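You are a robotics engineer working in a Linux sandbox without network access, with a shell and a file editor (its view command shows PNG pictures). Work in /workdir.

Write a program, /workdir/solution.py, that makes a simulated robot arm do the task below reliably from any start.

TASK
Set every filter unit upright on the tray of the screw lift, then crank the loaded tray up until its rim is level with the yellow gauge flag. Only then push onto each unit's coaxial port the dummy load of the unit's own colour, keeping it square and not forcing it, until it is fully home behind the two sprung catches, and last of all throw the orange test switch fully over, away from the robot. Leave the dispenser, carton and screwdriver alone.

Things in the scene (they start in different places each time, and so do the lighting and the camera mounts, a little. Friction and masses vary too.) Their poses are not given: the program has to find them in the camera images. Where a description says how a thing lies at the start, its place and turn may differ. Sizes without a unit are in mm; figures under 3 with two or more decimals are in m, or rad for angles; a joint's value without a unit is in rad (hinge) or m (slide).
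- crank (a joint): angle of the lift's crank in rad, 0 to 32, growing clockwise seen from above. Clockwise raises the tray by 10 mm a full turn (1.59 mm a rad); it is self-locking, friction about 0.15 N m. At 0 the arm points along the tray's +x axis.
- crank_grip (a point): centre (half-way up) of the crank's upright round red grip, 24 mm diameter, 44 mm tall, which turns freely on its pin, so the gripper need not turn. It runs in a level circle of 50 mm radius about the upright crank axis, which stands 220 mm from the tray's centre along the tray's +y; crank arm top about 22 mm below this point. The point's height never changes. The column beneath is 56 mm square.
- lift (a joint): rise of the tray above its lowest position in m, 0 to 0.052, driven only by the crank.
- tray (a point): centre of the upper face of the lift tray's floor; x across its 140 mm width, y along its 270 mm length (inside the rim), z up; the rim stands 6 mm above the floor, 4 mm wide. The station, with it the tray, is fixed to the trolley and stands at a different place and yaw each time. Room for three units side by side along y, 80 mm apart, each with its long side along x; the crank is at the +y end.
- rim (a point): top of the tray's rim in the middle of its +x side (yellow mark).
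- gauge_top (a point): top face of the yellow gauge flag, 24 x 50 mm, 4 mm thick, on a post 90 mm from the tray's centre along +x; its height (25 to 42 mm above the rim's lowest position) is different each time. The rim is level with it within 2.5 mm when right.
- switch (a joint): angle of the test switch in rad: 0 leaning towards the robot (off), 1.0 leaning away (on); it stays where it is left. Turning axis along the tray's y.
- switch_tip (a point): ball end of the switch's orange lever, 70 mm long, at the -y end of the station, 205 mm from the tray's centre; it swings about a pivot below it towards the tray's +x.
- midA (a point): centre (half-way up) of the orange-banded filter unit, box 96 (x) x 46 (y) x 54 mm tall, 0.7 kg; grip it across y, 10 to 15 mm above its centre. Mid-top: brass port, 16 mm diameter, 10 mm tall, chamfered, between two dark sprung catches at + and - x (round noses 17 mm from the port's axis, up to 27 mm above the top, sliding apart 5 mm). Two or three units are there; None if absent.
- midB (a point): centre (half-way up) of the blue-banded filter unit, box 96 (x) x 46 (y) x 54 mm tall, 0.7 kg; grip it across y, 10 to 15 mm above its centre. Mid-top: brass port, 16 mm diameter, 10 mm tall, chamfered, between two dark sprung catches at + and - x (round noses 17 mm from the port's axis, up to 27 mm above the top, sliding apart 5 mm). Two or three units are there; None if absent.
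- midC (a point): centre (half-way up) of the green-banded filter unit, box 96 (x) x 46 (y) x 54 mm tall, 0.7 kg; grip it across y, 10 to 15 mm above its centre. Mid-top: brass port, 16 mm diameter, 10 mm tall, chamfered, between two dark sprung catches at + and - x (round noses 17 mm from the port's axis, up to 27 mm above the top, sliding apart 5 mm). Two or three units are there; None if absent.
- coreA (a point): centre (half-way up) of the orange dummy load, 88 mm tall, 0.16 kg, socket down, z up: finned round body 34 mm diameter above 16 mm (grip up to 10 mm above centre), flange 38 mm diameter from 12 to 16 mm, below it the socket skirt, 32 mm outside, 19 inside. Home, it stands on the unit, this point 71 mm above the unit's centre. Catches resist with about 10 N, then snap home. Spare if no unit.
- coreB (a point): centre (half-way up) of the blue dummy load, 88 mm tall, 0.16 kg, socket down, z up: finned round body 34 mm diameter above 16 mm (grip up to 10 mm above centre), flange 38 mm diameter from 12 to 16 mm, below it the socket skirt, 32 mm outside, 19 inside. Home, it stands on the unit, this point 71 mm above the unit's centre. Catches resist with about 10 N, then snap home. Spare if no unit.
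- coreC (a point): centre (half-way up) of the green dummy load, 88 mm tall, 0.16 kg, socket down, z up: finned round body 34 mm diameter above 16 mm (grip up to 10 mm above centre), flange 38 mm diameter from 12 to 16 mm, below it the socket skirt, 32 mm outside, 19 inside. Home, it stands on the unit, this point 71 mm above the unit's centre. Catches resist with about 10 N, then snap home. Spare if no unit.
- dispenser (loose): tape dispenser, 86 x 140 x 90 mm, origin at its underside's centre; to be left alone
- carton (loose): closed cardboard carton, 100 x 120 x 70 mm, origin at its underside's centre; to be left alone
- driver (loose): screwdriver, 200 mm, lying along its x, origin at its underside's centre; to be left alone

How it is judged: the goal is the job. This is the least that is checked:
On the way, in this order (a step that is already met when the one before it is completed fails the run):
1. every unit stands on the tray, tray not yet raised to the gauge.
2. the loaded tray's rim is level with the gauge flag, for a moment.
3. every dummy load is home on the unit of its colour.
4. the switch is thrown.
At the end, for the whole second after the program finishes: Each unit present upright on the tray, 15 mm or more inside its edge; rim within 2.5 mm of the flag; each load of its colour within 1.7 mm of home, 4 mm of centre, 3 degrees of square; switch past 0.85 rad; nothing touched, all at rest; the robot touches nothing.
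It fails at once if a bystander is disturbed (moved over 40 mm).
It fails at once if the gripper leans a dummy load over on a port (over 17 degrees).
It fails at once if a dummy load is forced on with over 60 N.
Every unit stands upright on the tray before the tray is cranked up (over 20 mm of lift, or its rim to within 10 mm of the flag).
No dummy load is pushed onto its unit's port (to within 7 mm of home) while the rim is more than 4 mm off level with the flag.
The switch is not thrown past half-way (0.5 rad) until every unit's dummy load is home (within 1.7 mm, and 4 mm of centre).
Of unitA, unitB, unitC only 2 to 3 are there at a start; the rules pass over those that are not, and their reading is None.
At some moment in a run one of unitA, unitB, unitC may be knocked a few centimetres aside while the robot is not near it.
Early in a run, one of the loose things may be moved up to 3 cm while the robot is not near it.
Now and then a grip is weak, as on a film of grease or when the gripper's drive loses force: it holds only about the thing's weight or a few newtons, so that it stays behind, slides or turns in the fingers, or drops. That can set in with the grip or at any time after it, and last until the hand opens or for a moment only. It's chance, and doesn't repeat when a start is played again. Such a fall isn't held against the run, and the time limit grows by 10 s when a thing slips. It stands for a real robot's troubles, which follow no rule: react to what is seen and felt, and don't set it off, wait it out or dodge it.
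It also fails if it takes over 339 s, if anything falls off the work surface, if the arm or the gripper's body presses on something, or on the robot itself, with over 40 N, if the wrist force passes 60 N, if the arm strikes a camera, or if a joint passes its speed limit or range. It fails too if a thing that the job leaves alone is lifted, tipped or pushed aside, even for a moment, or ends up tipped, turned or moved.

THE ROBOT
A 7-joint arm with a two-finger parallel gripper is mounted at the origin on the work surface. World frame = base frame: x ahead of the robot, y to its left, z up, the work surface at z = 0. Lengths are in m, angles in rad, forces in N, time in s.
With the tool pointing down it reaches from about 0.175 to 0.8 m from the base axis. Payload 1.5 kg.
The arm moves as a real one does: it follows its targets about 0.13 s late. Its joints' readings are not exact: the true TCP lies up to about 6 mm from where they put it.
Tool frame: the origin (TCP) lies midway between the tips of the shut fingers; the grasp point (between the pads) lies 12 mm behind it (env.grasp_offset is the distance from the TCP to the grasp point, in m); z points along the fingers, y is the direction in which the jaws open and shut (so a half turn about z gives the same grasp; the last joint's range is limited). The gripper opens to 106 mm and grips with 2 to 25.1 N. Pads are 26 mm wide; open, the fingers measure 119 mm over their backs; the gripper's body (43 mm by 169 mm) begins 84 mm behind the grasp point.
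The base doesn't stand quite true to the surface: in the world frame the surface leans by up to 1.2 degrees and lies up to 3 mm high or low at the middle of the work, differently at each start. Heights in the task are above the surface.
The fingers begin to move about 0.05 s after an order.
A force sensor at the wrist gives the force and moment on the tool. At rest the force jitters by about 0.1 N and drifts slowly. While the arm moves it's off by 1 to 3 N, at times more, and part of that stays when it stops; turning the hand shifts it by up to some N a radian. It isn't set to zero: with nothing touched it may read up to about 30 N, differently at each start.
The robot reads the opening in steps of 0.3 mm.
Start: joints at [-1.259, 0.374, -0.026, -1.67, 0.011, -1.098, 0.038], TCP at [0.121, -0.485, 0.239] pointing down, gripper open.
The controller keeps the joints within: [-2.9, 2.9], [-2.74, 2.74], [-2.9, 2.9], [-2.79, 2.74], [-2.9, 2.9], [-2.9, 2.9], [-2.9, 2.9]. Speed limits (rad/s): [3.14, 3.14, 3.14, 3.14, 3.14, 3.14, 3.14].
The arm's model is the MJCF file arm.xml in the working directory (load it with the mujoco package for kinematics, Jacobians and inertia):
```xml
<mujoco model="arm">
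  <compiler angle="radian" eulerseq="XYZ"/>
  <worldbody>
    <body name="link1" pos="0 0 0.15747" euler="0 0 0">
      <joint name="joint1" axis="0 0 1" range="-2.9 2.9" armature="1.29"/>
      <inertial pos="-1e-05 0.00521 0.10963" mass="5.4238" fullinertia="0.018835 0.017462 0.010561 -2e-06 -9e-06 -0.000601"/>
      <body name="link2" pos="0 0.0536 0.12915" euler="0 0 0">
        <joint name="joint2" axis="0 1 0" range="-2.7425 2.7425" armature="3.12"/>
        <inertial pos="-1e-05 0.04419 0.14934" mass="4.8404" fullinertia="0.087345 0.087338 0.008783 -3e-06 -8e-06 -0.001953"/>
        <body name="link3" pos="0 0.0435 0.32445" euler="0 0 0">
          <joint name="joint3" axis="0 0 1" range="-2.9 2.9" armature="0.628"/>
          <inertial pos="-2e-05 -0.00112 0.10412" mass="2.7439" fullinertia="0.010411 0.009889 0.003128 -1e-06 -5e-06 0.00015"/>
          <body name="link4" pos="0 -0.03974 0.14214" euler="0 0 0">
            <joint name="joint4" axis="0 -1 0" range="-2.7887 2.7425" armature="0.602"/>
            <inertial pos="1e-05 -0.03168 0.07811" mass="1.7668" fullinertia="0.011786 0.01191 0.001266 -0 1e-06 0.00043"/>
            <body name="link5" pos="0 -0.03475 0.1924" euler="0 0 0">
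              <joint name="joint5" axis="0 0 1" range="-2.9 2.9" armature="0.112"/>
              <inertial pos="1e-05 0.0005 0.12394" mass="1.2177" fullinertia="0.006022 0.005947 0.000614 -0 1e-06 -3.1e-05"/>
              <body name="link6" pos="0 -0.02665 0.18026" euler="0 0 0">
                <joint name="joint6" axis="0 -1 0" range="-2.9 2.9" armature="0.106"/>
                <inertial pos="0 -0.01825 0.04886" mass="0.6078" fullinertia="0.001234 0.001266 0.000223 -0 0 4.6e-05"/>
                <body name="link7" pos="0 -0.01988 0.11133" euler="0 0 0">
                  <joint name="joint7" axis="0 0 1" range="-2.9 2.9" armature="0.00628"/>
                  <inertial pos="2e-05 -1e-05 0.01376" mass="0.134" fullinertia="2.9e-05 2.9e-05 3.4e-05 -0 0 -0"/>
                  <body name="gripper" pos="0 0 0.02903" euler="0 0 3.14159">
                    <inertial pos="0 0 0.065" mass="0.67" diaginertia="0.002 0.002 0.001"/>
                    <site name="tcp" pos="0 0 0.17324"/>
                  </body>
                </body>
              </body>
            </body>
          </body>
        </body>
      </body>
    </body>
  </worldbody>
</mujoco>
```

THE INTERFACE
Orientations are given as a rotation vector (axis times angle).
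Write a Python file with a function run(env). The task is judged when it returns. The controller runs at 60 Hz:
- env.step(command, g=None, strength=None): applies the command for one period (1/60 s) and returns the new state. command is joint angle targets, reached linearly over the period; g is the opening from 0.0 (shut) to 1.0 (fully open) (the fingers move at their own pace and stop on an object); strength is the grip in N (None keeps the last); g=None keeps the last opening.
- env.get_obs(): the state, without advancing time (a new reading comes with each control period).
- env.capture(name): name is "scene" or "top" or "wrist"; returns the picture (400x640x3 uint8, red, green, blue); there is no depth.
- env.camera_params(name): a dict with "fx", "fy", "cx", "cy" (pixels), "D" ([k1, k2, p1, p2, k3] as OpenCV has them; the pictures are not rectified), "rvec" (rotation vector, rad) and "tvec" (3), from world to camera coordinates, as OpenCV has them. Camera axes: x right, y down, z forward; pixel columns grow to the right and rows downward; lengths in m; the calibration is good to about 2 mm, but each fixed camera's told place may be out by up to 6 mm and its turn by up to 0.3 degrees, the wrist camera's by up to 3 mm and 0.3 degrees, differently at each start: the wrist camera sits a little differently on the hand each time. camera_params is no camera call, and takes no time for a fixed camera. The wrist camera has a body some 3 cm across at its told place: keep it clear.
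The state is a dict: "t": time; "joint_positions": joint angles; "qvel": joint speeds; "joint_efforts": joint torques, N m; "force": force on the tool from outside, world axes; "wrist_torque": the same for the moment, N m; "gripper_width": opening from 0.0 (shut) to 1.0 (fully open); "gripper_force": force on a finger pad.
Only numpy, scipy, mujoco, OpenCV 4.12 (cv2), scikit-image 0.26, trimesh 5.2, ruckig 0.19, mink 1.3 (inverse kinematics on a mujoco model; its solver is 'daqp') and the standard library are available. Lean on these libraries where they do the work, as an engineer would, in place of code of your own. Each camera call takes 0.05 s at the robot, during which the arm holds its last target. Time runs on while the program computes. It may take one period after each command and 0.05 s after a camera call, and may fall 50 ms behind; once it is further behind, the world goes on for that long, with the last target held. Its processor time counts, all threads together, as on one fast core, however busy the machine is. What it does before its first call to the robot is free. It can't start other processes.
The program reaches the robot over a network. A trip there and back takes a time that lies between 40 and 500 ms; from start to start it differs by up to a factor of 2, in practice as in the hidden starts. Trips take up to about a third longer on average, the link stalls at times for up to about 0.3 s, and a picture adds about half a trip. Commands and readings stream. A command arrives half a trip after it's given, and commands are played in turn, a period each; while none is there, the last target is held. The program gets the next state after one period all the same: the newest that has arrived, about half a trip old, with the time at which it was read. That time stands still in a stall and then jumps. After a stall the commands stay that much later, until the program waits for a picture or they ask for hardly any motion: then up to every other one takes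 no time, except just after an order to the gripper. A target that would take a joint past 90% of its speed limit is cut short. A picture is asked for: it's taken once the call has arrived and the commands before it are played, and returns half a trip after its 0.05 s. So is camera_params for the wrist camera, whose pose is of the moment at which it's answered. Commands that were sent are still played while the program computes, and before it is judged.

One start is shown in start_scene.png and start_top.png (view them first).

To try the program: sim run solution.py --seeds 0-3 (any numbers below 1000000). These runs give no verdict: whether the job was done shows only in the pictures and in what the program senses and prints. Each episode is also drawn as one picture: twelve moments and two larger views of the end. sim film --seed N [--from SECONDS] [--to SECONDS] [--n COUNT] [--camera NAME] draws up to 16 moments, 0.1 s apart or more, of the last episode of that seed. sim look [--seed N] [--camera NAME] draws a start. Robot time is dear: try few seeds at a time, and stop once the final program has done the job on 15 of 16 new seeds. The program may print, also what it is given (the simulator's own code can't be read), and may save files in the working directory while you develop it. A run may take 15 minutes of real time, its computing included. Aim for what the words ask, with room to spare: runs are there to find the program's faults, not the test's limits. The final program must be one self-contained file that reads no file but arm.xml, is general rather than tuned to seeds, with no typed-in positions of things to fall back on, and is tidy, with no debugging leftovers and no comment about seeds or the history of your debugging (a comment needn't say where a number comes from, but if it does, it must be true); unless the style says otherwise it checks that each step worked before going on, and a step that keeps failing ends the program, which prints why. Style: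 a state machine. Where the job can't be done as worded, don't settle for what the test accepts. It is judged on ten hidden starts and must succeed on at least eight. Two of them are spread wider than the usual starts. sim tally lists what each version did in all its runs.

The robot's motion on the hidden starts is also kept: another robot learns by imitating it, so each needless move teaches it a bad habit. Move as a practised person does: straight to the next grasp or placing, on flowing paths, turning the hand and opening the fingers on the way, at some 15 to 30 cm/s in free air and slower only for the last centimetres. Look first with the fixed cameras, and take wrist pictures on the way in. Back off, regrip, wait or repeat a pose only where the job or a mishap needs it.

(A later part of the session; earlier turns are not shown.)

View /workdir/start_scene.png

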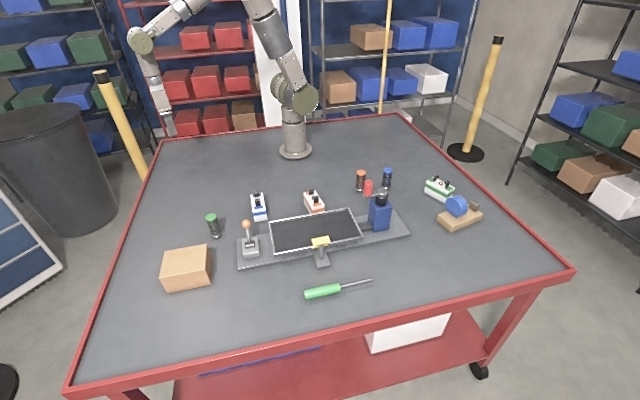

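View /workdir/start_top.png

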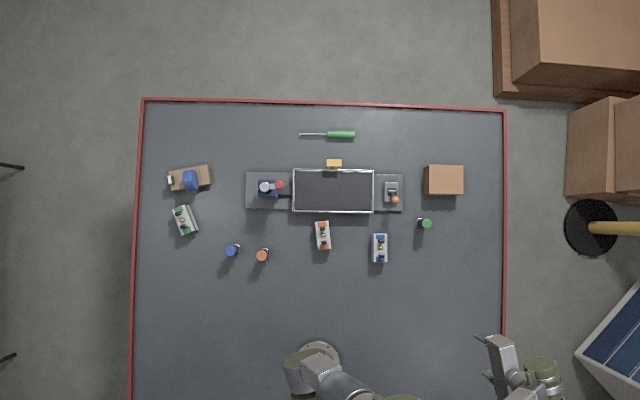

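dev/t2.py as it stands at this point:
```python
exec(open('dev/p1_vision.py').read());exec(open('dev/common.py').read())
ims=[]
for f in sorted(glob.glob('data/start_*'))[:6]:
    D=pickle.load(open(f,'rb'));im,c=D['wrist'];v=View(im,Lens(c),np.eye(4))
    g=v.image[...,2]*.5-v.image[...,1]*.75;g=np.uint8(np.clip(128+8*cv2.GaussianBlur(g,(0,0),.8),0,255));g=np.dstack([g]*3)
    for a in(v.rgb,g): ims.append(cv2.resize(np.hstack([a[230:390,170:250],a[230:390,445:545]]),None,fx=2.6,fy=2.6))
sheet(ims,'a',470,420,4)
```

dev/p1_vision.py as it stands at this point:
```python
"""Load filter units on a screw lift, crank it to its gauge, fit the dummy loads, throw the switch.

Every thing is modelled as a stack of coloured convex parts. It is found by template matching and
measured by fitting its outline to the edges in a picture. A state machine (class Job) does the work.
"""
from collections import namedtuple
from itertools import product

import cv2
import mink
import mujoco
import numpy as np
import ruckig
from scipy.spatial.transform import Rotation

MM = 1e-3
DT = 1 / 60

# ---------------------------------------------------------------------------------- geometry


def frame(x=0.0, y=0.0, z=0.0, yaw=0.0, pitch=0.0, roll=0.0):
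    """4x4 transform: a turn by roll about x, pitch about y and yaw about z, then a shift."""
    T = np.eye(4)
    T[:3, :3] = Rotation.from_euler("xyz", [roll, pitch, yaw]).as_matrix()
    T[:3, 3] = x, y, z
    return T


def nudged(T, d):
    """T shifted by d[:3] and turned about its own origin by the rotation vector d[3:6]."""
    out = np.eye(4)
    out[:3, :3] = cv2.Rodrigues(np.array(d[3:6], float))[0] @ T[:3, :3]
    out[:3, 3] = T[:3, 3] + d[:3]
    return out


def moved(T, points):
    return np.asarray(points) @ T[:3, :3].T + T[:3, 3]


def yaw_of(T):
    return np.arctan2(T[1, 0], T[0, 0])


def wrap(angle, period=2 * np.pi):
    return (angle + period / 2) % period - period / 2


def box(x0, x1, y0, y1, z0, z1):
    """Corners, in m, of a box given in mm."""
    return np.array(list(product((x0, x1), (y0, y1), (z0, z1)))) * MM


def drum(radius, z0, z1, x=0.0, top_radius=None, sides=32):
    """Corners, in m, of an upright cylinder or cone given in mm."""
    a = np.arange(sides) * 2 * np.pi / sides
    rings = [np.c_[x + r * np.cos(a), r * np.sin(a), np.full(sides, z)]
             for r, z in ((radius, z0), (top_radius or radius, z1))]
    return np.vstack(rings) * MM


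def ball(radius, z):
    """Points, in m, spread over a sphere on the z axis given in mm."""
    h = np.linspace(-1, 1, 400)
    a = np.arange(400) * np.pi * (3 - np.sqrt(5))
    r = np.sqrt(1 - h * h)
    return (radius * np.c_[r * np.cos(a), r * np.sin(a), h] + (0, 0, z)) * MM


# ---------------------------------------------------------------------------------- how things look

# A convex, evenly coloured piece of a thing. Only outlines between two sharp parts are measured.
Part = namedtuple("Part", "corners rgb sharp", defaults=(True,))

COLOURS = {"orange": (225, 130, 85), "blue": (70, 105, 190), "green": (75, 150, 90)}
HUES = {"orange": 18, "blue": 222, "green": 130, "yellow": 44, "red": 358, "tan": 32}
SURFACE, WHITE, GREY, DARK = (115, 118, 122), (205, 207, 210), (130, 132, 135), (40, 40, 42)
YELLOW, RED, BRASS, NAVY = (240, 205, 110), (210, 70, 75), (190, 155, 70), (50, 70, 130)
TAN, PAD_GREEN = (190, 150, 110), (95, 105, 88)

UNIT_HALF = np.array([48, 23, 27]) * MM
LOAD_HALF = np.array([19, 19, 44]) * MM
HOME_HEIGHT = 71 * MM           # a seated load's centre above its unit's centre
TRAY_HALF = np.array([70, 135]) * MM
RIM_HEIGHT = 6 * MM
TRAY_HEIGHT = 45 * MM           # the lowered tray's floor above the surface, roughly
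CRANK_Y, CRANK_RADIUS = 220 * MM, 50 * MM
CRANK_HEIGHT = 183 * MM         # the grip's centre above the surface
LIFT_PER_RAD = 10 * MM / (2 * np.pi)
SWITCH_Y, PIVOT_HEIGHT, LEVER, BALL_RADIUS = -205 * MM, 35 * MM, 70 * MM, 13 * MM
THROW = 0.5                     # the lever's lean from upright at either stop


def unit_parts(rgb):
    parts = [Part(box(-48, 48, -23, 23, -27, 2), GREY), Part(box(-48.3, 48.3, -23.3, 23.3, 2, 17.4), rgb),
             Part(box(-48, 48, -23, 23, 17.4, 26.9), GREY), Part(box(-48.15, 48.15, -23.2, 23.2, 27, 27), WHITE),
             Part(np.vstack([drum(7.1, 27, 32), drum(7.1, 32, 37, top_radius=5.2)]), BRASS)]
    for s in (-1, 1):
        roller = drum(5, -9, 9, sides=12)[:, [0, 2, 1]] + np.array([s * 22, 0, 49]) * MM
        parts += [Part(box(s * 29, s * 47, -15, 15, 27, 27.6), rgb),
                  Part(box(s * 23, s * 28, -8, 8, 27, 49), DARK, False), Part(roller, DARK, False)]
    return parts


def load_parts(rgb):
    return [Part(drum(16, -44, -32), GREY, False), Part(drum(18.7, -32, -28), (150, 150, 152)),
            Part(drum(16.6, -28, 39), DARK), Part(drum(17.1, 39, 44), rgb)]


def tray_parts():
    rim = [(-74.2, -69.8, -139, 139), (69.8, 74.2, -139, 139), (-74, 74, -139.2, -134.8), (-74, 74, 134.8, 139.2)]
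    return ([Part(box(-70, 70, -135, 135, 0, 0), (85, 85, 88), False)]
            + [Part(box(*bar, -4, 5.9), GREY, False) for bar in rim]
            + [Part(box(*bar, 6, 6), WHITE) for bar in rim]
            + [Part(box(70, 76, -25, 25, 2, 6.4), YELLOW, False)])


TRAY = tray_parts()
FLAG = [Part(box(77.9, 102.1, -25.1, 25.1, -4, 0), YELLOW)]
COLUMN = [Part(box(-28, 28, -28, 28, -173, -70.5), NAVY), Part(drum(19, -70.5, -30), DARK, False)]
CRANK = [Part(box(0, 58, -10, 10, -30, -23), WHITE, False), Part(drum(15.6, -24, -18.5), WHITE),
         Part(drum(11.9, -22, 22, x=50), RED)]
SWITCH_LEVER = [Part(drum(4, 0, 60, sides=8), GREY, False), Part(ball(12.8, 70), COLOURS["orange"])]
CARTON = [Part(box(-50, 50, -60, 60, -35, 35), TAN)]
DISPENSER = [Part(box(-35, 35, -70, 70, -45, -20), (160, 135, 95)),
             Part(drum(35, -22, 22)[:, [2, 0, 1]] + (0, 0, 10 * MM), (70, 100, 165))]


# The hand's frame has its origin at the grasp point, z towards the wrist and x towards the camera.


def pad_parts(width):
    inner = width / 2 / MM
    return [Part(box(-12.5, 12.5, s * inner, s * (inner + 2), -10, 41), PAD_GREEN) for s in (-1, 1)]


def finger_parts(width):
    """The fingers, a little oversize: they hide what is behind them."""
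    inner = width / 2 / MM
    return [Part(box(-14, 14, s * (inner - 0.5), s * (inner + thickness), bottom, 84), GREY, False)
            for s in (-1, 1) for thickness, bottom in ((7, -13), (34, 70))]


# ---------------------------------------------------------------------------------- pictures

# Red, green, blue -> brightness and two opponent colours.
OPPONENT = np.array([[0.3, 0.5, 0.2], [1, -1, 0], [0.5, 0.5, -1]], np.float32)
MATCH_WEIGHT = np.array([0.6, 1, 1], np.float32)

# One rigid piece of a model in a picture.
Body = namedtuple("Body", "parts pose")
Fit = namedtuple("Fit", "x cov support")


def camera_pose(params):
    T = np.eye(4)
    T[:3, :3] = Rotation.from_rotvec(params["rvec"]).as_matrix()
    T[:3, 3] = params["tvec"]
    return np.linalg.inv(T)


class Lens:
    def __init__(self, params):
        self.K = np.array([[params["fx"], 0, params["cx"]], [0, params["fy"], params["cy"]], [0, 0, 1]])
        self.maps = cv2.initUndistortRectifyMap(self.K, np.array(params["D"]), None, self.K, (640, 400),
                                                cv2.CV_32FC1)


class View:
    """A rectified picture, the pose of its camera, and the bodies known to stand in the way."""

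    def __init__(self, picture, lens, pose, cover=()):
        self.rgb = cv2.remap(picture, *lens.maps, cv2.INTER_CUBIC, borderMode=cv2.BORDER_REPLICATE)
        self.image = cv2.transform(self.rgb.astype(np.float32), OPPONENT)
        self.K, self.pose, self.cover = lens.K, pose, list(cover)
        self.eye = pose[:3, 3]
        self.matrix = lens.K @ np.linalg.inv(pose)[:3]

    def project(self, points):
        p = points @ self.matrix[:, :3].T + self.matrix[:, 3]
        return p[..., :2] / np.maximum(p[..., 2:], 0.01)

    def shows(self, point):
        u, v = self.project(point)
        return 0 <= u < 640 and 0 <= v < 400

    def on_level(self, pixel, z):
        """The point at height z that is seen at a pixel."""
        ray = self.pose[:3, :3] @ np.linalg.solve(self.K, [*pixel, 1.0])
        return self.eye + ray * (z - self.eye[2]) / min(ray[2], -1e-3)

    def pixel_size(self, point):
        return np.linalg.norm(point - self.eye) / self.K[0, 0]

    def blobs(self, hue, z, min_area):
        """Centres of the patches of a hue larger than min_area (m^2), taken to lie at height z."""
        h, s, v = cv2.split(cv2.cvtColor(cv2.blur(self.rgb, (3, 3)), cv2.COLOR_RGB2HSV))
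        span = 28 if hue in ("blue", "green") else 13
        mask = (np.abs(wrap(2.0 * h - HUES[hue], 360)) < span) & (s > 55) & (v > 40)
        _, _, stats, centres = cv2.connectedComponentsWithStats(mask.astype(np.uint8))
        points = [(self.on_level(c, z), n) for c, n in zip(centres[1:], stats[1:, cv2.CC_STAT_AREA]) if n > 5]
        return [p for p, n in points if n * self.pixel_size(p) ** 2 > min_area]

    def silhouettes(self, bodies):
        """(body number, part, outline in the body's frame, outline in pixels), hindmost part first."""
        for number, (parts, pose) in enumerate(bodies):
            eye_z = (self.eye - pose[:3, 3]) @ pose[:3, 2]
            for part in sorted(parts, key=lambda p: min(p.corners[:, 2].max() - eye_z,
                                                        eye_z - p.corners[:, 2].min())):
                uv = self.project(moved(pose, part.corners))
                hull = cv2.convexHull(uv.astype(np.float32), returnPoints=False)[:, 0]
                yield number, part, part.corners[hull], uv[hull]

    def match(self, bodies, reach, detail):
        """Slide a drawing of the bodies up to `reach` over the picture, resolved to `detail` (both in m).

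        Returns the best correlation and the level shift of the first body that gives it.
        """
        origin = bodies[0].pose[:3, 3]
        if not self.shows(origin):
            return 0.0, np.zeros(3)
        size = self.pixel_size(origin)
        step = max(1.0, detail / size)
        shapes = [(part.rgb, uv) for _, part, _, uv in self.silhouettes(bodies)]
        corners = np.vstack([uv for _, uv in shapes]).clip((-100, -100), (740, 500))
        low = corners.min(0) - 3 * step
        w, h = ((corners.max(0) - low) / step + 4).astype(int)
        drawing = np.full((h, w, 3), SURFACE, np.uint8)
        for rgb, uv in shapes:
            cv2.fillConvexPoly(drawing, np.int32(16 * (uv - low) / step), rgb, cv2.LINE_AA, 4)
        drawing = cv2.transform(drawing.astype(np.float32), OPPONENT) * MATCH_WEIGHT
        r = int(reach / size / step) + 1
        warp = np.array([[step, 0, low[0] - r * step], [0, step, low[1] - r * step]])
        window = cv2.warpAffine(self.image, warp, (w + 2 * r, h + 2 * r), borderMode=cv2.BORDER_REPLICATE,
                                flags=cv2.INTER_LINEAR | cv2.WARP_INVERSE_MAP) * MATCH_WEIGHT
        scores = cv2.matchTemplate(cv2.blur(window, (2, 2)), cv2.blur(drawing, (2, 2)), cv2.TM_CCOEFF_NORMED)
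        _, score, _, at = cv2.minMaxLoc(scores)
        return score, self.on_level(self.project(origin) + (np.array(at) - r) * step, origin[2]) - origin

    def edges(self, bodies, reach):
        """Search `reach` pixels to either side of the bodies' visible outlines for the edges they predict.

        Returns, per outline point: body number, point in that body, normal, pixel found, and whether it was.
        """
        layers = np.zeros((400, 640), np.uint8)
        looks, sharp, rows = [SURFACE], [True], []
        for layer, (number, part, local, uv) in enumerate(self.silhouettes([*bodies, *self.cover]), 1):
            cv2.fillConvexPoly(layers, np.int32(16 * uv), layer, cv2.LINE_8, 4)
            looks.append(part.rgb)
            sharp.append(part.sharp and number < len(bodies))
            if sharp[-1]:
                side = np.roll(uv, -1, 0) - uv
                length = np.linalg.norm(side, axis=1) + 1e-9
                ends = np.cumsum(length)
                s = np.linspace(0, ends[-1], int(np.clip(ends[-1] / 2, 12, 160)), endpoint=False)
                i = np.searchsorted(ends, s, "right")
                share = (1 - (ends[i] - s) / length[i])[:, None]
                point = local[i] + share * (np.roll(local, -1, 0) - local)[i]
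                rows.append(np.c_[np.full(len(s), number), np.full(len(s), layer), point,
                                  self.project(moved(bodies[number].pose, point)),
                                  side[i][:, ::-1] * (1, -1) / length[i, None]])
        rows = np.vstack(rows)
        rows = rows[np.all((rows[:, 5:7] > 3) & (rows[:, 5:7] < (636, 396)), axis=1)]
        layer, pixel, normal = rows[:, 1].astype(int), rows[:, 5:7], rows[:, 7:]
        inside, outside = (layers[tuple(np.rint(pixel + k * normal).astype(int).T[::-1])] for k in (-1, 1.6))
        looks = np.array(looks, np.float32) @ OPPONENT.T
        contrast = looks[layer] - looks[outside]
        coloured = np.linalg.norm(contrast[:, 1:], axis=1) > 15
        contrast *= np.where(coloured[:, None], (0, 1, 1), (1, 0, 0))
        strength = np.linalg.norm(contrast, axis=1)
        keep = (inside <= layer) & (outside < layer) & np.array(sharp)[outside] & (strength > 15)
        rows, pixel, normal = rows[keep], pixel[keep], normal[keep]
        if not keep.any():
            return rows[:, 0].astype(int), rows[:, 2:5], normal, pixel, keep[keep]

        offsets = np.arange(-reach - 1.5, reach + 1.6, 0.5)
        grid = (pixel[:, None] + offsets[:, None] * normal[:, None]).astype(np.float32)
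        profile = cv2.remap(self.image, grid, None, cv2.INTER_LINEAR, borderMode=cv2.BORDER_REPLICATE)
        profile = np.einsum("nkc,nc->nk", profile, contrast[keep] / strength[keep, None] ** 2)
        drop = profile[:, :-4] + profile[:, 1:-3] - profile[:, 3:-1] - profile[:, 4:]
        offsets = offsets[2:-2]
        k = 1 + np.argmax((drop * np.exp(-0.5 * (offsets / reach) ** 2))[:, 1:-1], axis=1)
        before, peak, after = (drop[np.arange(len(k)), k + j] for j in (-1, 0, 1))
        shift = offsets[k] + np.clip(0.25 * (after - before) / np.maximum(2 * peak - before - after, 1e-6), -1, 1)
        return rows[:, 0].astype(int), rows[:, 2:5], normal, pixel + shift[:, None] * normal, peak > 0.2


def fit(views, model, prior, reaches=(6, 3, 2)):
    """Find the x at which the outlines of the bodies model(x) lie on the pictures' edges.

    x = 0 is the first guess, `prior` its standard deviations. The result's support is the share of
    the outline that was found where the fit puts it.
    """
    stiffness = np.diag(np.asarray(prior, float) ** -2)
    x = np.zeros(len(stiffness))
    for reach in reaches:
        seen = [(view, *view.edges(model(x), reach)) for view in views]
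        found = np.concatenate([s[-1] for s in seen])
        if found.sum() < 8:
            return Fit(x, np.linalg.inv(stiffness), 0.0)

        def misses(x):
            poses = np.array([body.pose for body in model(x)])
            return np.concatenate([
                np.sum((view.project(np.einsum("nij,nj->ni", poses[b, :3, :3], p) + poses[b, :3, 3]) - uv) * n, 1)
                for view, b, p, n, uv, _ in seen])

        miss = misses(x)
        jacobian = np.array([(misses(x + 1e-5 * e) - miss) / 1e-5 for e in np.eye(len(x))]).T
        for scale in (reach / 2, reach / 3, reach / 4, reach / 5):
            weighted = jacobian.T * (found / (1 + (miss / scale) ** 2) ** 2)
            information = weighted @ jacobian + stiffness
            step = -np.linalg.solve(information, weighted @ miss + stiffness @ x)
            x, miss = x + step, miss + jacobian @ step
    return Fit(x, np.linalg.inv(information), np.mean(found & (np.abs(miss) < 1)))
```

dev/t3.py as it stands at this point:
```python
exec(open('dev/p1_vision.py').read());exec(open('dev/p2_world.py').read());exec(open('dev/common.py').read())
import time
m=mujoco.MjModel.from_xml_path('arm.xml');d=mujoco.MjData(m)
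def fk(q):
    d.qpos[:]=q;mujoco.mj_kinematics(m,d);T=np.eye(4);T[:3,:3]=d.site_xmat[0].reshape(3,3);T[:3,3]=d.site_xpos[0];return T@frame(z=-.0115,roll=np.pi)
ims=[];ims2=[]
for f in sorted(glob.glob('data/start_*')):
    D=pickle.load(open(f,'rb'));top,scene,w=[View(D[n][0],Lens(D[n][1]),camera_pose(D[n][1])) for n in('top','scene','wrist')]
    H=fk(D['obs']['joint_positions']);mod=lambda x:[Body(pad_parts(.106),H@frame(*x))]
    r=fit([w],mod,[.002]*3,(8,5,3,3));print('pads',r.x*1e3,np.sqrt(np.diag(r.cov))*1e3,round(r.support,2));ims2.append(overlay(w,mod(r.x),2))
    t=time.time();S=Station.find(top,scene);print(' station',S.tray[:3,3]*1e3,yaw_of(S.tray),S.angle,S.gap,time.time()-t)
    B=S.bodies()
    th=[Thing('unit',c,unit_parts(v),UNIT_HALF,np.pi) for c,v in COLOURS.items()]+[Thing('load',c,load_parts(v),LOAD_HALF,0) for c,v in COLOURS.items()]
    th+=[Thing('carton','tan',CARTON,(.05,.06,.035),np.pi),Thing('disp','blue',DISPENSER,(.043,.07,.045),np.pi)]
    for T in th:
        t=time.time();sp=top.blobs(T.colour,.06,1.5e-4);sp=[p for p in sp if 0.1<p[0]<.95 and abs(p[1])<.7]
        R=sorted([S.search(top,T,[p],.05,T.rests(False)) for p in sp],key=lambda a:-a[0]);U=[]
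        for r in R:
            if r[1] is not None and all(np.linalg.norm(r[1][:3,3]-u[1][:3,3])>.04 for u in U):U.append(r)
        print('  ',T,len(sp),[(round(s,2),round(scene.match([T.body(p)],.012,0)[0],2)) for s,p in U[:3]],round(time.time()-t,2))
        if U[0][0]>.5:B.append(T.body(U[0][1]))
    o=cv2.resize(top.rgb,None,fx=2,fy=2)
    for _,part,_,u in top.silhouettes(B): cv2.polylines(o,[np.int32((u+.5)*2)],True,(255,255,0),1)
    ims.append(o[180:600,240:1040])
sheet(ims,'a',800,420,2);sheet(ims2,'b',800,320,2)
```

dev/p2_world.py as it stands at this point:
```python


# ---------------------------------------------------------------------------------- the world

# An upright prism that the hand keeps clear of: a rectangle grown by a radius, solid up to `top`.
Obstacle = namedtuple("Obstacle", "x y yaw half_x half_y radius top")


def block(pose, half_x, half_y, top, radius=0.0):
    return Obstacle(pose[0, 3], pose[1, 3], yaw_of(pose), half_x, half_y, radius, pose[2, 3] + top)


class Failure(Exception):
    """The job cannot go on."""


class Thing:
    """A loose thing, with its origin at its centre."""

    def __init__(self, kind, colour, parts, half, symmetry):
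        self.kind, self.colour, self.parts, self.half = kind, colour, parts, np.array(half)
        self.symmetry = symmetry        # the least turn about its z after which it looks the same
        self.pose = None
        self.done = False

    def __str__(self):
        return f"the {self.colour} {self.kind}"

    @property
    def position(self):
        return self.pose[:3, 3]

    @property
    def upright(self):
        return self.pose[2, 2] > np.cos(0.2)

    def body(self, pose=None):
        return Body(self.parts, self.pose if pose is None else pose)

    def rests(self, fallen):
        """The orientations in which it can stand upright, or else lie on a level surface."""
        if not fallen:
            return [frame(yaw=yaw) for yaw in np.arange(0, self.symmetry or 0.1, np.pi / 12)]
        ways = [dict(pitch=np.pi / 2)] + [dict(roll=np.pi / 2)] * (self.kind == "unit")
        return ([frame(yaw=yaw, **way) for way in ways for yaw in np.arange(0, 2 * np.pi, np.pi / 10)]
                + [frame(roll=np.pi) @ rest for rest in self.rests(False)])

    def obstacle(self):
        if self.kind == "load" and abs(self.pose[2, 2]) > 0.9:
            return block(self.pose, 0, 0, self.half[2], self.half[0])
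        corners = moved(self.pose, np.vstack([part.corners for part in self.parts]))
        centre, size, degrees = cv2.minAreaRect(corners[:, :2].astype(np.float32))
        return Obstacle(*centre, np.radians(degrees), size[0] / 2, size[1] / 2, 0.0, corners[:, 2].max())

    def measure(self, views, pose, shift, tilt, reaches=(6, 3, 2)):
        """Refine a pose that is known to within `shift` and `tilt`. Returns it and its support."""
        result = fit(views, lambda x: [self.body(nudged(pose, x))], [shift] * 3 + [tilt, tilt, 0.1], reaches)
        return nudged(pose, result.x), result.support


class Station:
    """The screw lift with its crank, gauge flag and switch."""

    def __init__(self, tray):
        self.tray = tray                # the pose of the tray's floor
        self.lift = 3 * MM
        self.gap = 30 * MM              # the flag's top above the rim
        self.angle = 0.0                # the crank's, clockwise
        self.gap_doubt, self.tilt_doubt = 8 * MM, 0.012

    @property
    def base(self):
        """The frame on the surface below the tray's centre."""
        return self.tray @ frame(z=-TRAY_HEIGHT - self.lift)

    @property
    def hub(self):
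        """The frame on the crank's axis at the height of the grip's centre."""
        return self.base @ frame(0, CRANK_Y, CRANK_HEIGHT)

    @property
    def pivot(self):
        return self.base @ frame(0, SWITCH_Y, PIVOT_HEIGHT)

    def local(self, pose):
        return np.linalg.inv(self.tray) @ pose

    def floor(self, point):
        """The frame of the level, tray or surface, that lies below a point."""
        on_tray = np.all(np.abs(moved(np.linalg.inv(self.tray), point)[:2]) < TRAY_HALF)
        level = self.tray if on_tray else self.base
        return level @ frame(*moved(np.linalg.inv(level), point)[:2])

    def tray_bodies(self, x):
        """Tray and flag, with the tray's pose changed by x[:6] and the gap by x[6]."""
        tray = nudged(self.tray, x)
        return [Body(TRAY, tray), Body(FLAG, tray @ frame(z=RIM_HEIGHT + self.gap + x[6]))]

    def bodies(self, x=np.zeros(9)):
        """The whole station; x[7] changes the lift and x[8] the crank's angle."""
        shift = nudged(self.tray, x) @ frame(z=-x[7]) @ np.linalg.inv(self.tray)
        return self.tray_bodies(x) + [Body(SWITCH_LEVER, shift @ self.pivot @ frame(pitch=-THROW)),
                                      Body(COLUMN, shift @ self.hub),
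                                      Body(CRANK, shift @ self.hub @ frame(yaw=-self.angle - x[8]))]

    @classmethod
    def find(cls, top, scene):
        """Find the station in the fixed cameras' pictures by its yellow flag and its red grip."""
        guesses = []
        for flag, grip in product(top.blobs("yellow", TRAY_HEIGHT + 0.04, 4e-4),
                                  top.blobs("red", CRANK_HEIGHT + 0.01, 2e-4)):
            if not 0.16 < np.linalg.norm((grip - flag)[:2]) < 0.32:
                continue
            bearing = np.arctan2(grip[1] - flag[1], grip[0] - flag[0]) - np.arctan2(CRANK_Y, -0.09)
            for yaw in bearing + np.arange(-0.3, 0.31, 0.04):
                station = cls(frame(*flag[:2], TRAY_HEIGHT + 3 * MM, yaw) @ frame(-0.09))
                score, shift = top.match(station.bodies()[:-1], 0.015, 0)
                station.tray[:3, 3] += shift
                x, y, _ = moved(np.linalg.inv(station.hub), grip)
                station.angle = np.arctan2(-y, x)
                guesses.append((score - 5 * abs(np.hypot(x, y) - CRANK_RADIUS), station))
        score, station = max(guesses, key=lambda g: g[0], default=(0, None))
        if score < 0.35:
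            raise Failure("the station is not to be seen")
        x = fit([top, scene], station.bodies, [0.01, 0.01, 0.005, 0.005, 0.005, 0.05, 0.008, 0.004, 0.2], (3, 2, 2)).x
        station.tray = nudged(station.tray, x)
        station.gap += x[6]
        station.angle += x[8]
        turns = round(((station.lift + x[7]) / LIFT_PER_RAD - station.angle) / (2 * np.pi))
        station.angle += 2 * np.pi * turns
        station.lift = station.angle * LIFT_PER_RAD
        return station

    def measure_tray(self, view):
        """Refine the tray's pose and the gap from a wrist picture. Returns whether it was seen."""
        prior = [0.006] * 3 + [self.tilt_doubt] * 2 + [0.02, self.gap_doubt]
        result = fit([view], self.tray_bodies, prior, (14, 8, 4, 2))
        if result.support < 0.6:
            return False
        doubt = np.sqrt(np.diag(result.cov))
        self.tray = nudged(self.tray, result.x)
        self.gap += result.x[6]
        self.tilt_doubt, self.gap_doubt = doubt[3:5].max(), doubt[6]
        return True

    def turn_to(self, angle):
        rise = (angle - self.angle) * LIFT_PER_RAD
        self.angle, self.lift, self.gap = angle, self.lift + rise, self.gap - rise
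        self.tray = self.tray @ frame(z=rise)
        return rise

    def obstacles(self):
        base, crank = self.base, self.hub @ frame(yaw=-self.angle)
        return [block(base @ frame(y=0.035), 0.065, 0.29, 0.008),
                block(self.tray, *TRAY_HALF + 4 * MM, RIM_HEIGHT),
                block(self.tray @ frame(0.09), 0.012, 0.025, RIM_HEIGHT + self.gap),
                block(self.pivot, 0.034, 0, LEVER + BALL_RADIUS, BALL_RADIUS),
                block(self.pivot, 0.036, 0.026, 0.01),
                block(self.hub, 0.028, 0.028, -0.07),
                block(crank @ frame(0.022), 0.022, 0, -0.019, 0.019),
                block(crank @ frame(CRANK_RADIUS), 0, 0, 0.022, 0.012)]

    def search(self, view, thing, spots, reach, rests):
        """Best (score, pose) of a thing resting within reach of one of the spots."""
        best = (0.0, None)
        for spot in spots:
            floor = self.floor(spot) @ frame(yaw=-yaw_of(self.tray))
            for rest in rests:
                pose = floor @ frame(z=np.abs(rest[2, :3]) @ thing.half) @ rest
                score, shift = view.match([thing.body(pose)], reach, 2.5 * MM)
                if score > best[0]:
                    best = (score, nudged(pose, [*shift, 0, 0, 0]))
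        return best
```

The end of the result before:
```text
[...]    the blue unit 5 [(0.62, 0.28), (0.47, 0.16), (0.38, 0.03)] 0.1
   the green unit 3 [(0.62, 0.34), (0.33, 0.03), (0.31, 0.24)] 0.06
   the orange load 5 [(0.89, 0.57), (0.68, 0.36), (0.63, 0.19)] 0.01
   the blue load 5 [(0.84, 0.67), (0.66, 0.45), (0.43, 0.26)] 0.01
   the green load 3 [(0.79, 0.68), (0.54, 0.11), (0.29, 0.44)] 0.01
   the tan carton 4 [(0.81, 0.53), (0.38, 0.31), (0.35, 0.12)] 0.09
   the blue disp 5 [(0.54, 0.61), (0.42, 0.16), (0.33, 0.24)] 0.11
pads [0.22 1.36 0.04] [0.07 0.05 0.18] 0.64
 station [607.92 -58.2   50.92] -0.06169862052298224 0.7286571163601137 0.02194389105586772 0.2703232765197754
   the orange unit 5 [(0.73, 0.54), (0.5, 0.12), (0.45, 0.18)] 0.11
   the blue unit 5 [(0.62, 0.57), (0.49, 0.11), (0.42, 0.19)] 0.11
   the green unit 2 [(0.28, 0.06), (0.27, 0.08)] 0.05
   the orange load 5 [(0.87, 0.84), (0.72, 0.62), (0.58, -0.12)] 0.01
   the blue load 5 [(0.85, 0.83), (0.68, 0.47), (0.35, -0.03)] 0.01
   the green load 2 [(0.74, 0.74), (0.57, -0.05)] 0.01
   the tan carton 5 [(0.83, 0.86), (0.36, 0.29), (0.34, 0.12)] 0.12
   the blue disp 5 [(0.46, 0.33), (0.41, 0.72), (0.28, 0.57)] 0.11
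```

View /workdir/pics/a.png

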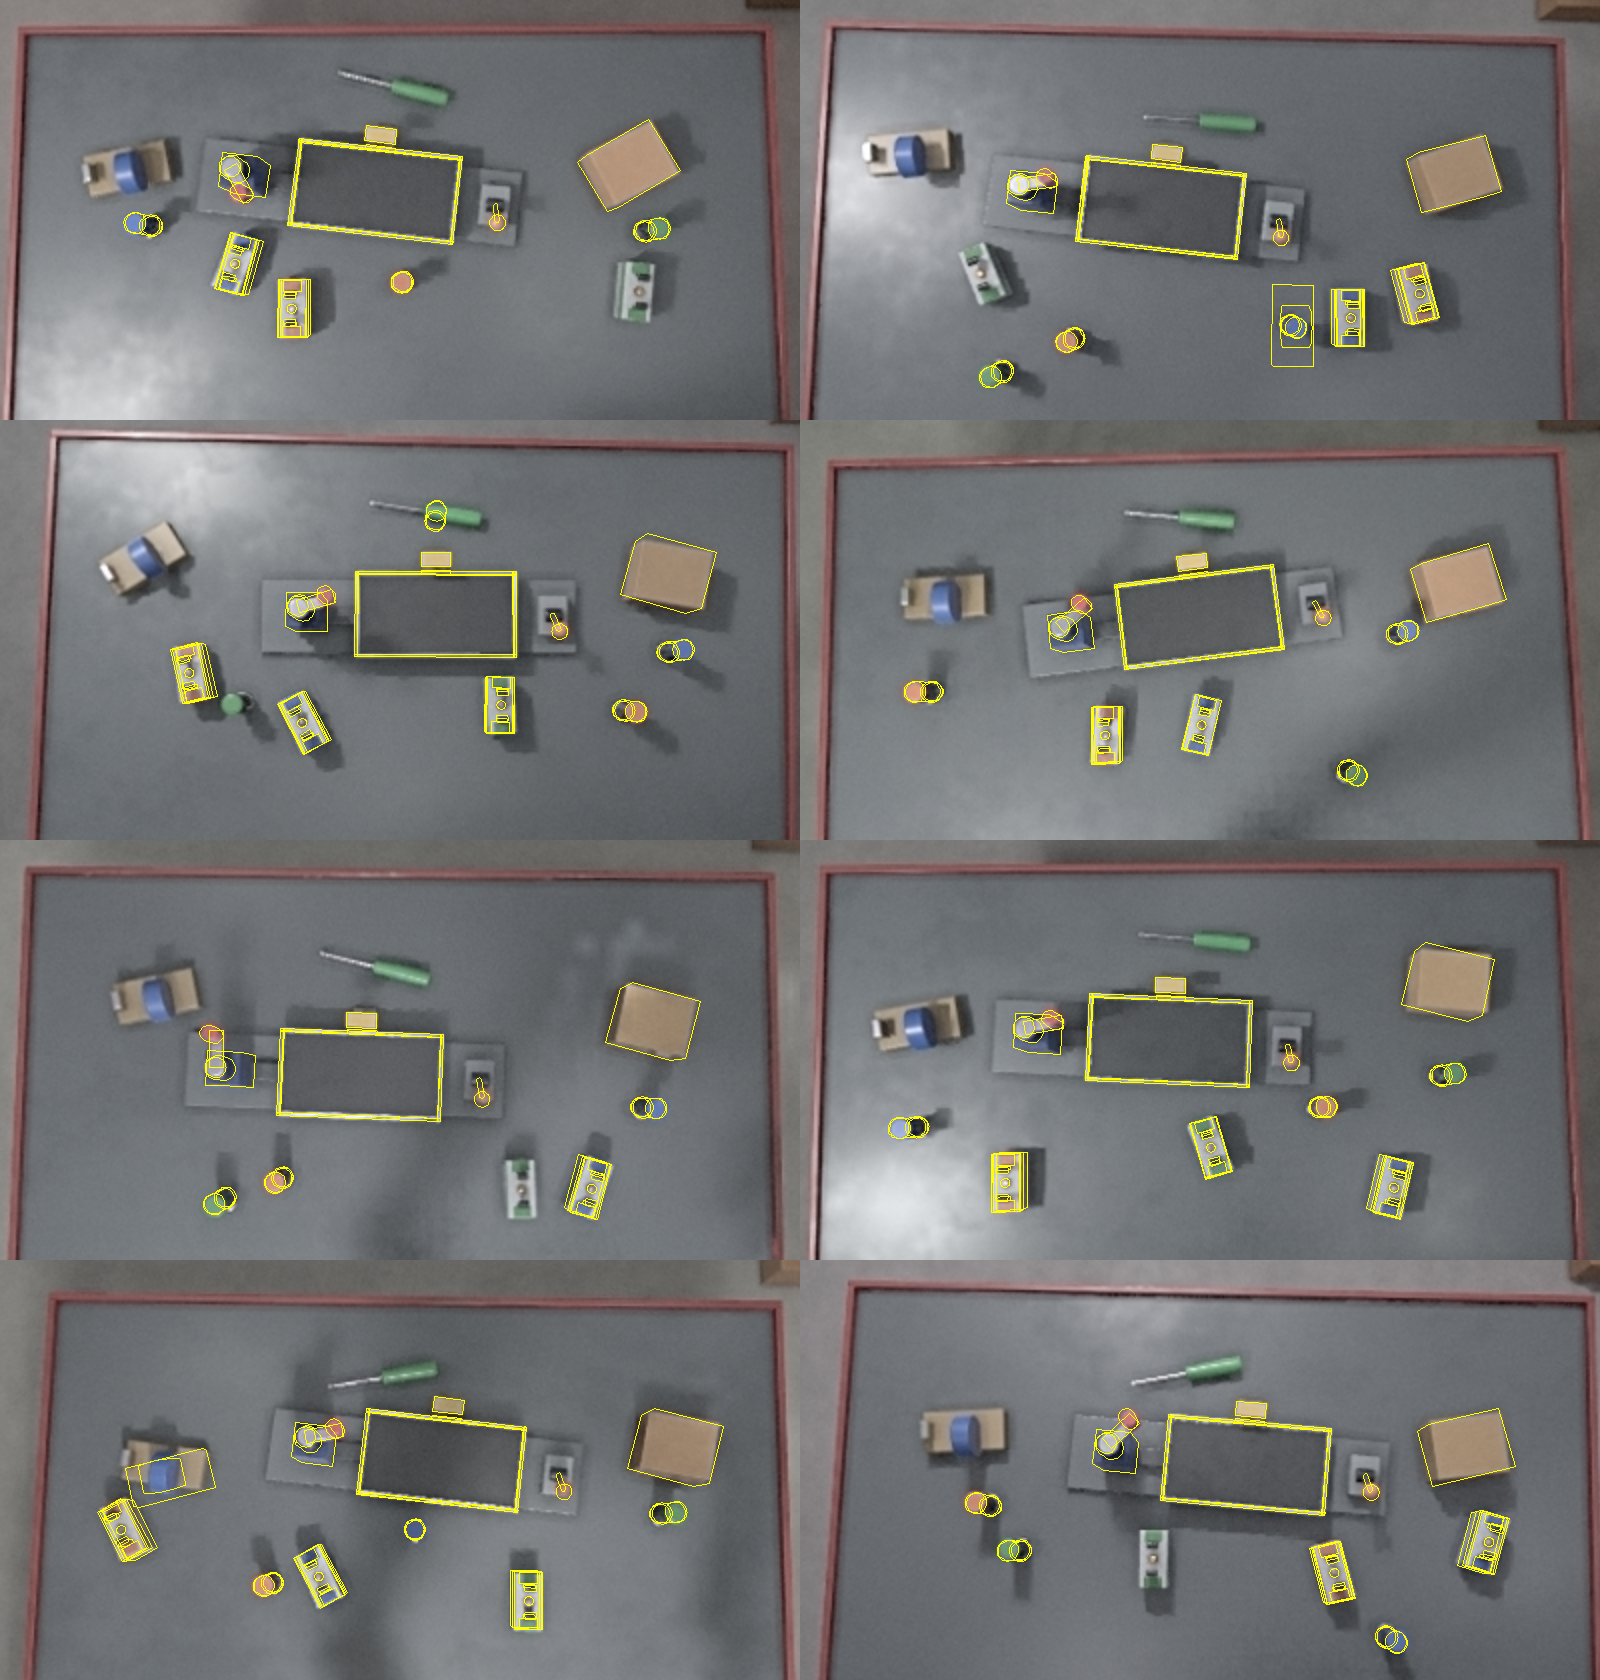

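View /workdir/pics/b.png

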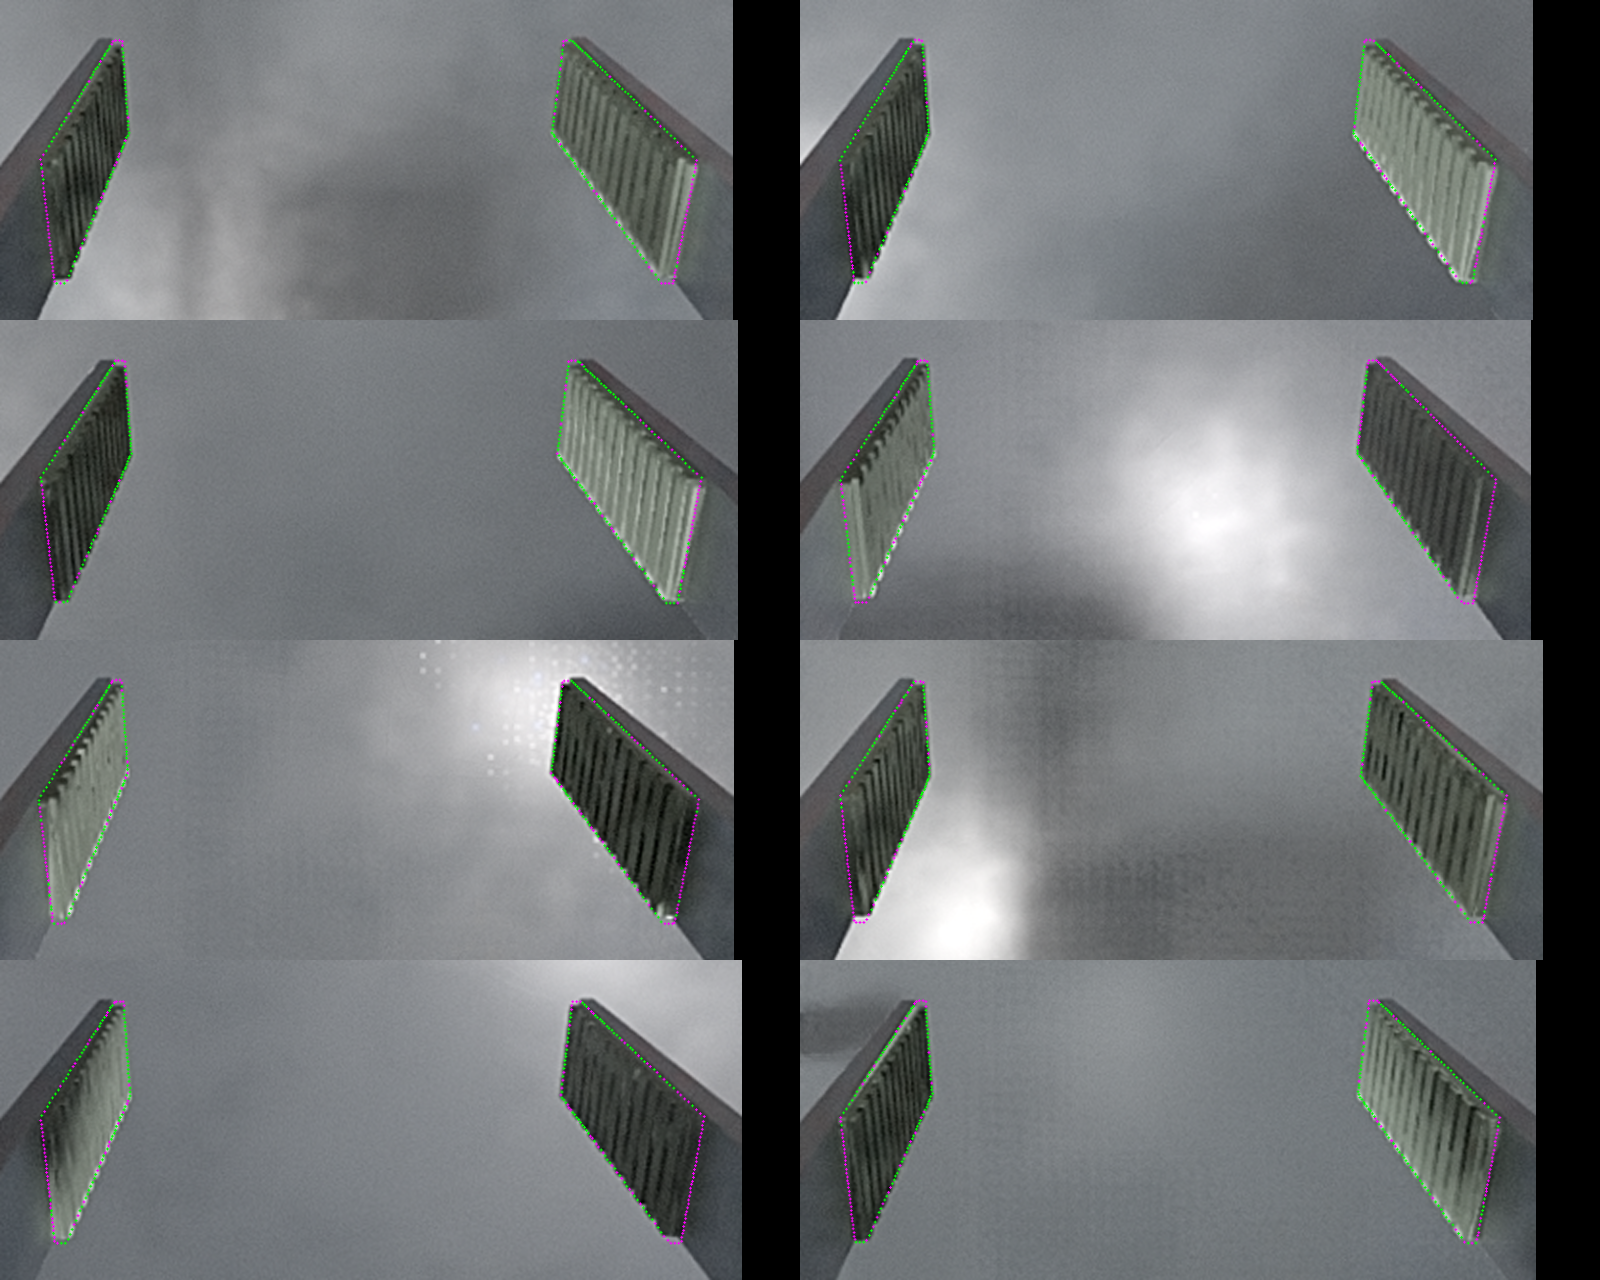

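```bash
cd /workdir; python - <<'E'
s=open('dev/p1_vision.py').read()
a=s.index("        drawing = np.full");b=s.index("        r = int(reach / size")
s=s[:a]+'''        drawing = np.full((4 * h, 4 * w, 3), SURFACE, np.uint8)
        for rgb, uv in shapes:
            cv2.fillConvexPoly(drawing, np.int32(16 * (4 * (uv - low) / step + 1.5)), rgb, cv2.LINE_8, 4)
        drawing = cv2.resize(drawing, (w, h), interpolation=cv2.INTER_AREA)
        drawing = cv2.transform(drawing.astype(np.float32), OPPONENT) * MATCH_WEIGHT
'''+s[b:]
a=s.index("        h, s, v = cv2.split");b=s.index("        _, _, stats")
s=s[:a]+'''        tint = cv2.blur(self.image, (3, 3))[..., 1:]
        tint = tint - np.median(tint[::8, ::8], axis=(0, 1))
        wanted = (OPPONENT @ rgb)[1:] / np.linalg.norm((OPPONENT @ rgb)[1:])
        along, across = (tint @ np.float32(d) for d in (wanted, wanted[::-1] * (1, -1)))
        mask = (along > 20) & (np.abs(across) < spread * along)
'''+s[b:]
s=s.replace('def blobs(self, hue, z, min_area):','def blobs(self, rgb, z, min_area, spread=0.5):').replace('patches of a hue','patches of a colour')
s=s.replace('HUES = {"orange": 18, "blue": 222, "green": 130, "yellow": 44, "red": 358, "tan": 32}\n','')
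open('dev/p1_vision.py','w').write(s)
s=open('dev/p2_world.py').read()
s=s.replace('blobs("yellow", TRAY_HEIGHT + 0.04, 4e-4)','blobs(YELLOW, TRAY_HEIGHT + 0.04, 4e-4, 0.3)').replace('blobs("red", CRANK_HEIGHT + 0.01, 2e-4)','blobs(RED, CRANK_HEIGHT + 0.01, 2e-4, 0.3)')
open('dev/p2_world.py','w').write(s)
E
cat > dev/t4.py <<'E'
exec(open('dev/p1_vision.py').read());exec(open('dev/p2_world.py').read());exec(open('dev/common.py').read())
fx,pics,log=pickle.load(open(glob.glob('data/ex_*')[0],'rb'))
def rect(v,x,y,z,n=.12):
    g=np.linspace(n,-n,480);P=np.stack(np.broadcast_arrays(x+g[:,None],y+g[None],z),-1)
    o=cv2.remap(v.rgb,v.project(P).astype(np.float32),None,cv2.INTER_CUBIC);o[::40,::4]=255;o[::4,::40]=255;return o
V=lambda im,c:View(im,Lens(c),camera_pose(c))
w=V(*pics[10][:2]);t=V(*fx['top']);s=V(*fx['scene']);w2=V(*pics[13][:2])
sheet([rect(w,.68,.42,.03),rect(w,.68,.42,.06),rect(t,.68,.42,.03),rect(s,.68,.42,.03),rect(t,.68,.42,.06),rect(s,.68,.42,.06),rect(w2,.8,0,.014),rect(t,.8,0,.014)],'a')
E
python dev/t4.py
```

View /workdir/pics/a.png

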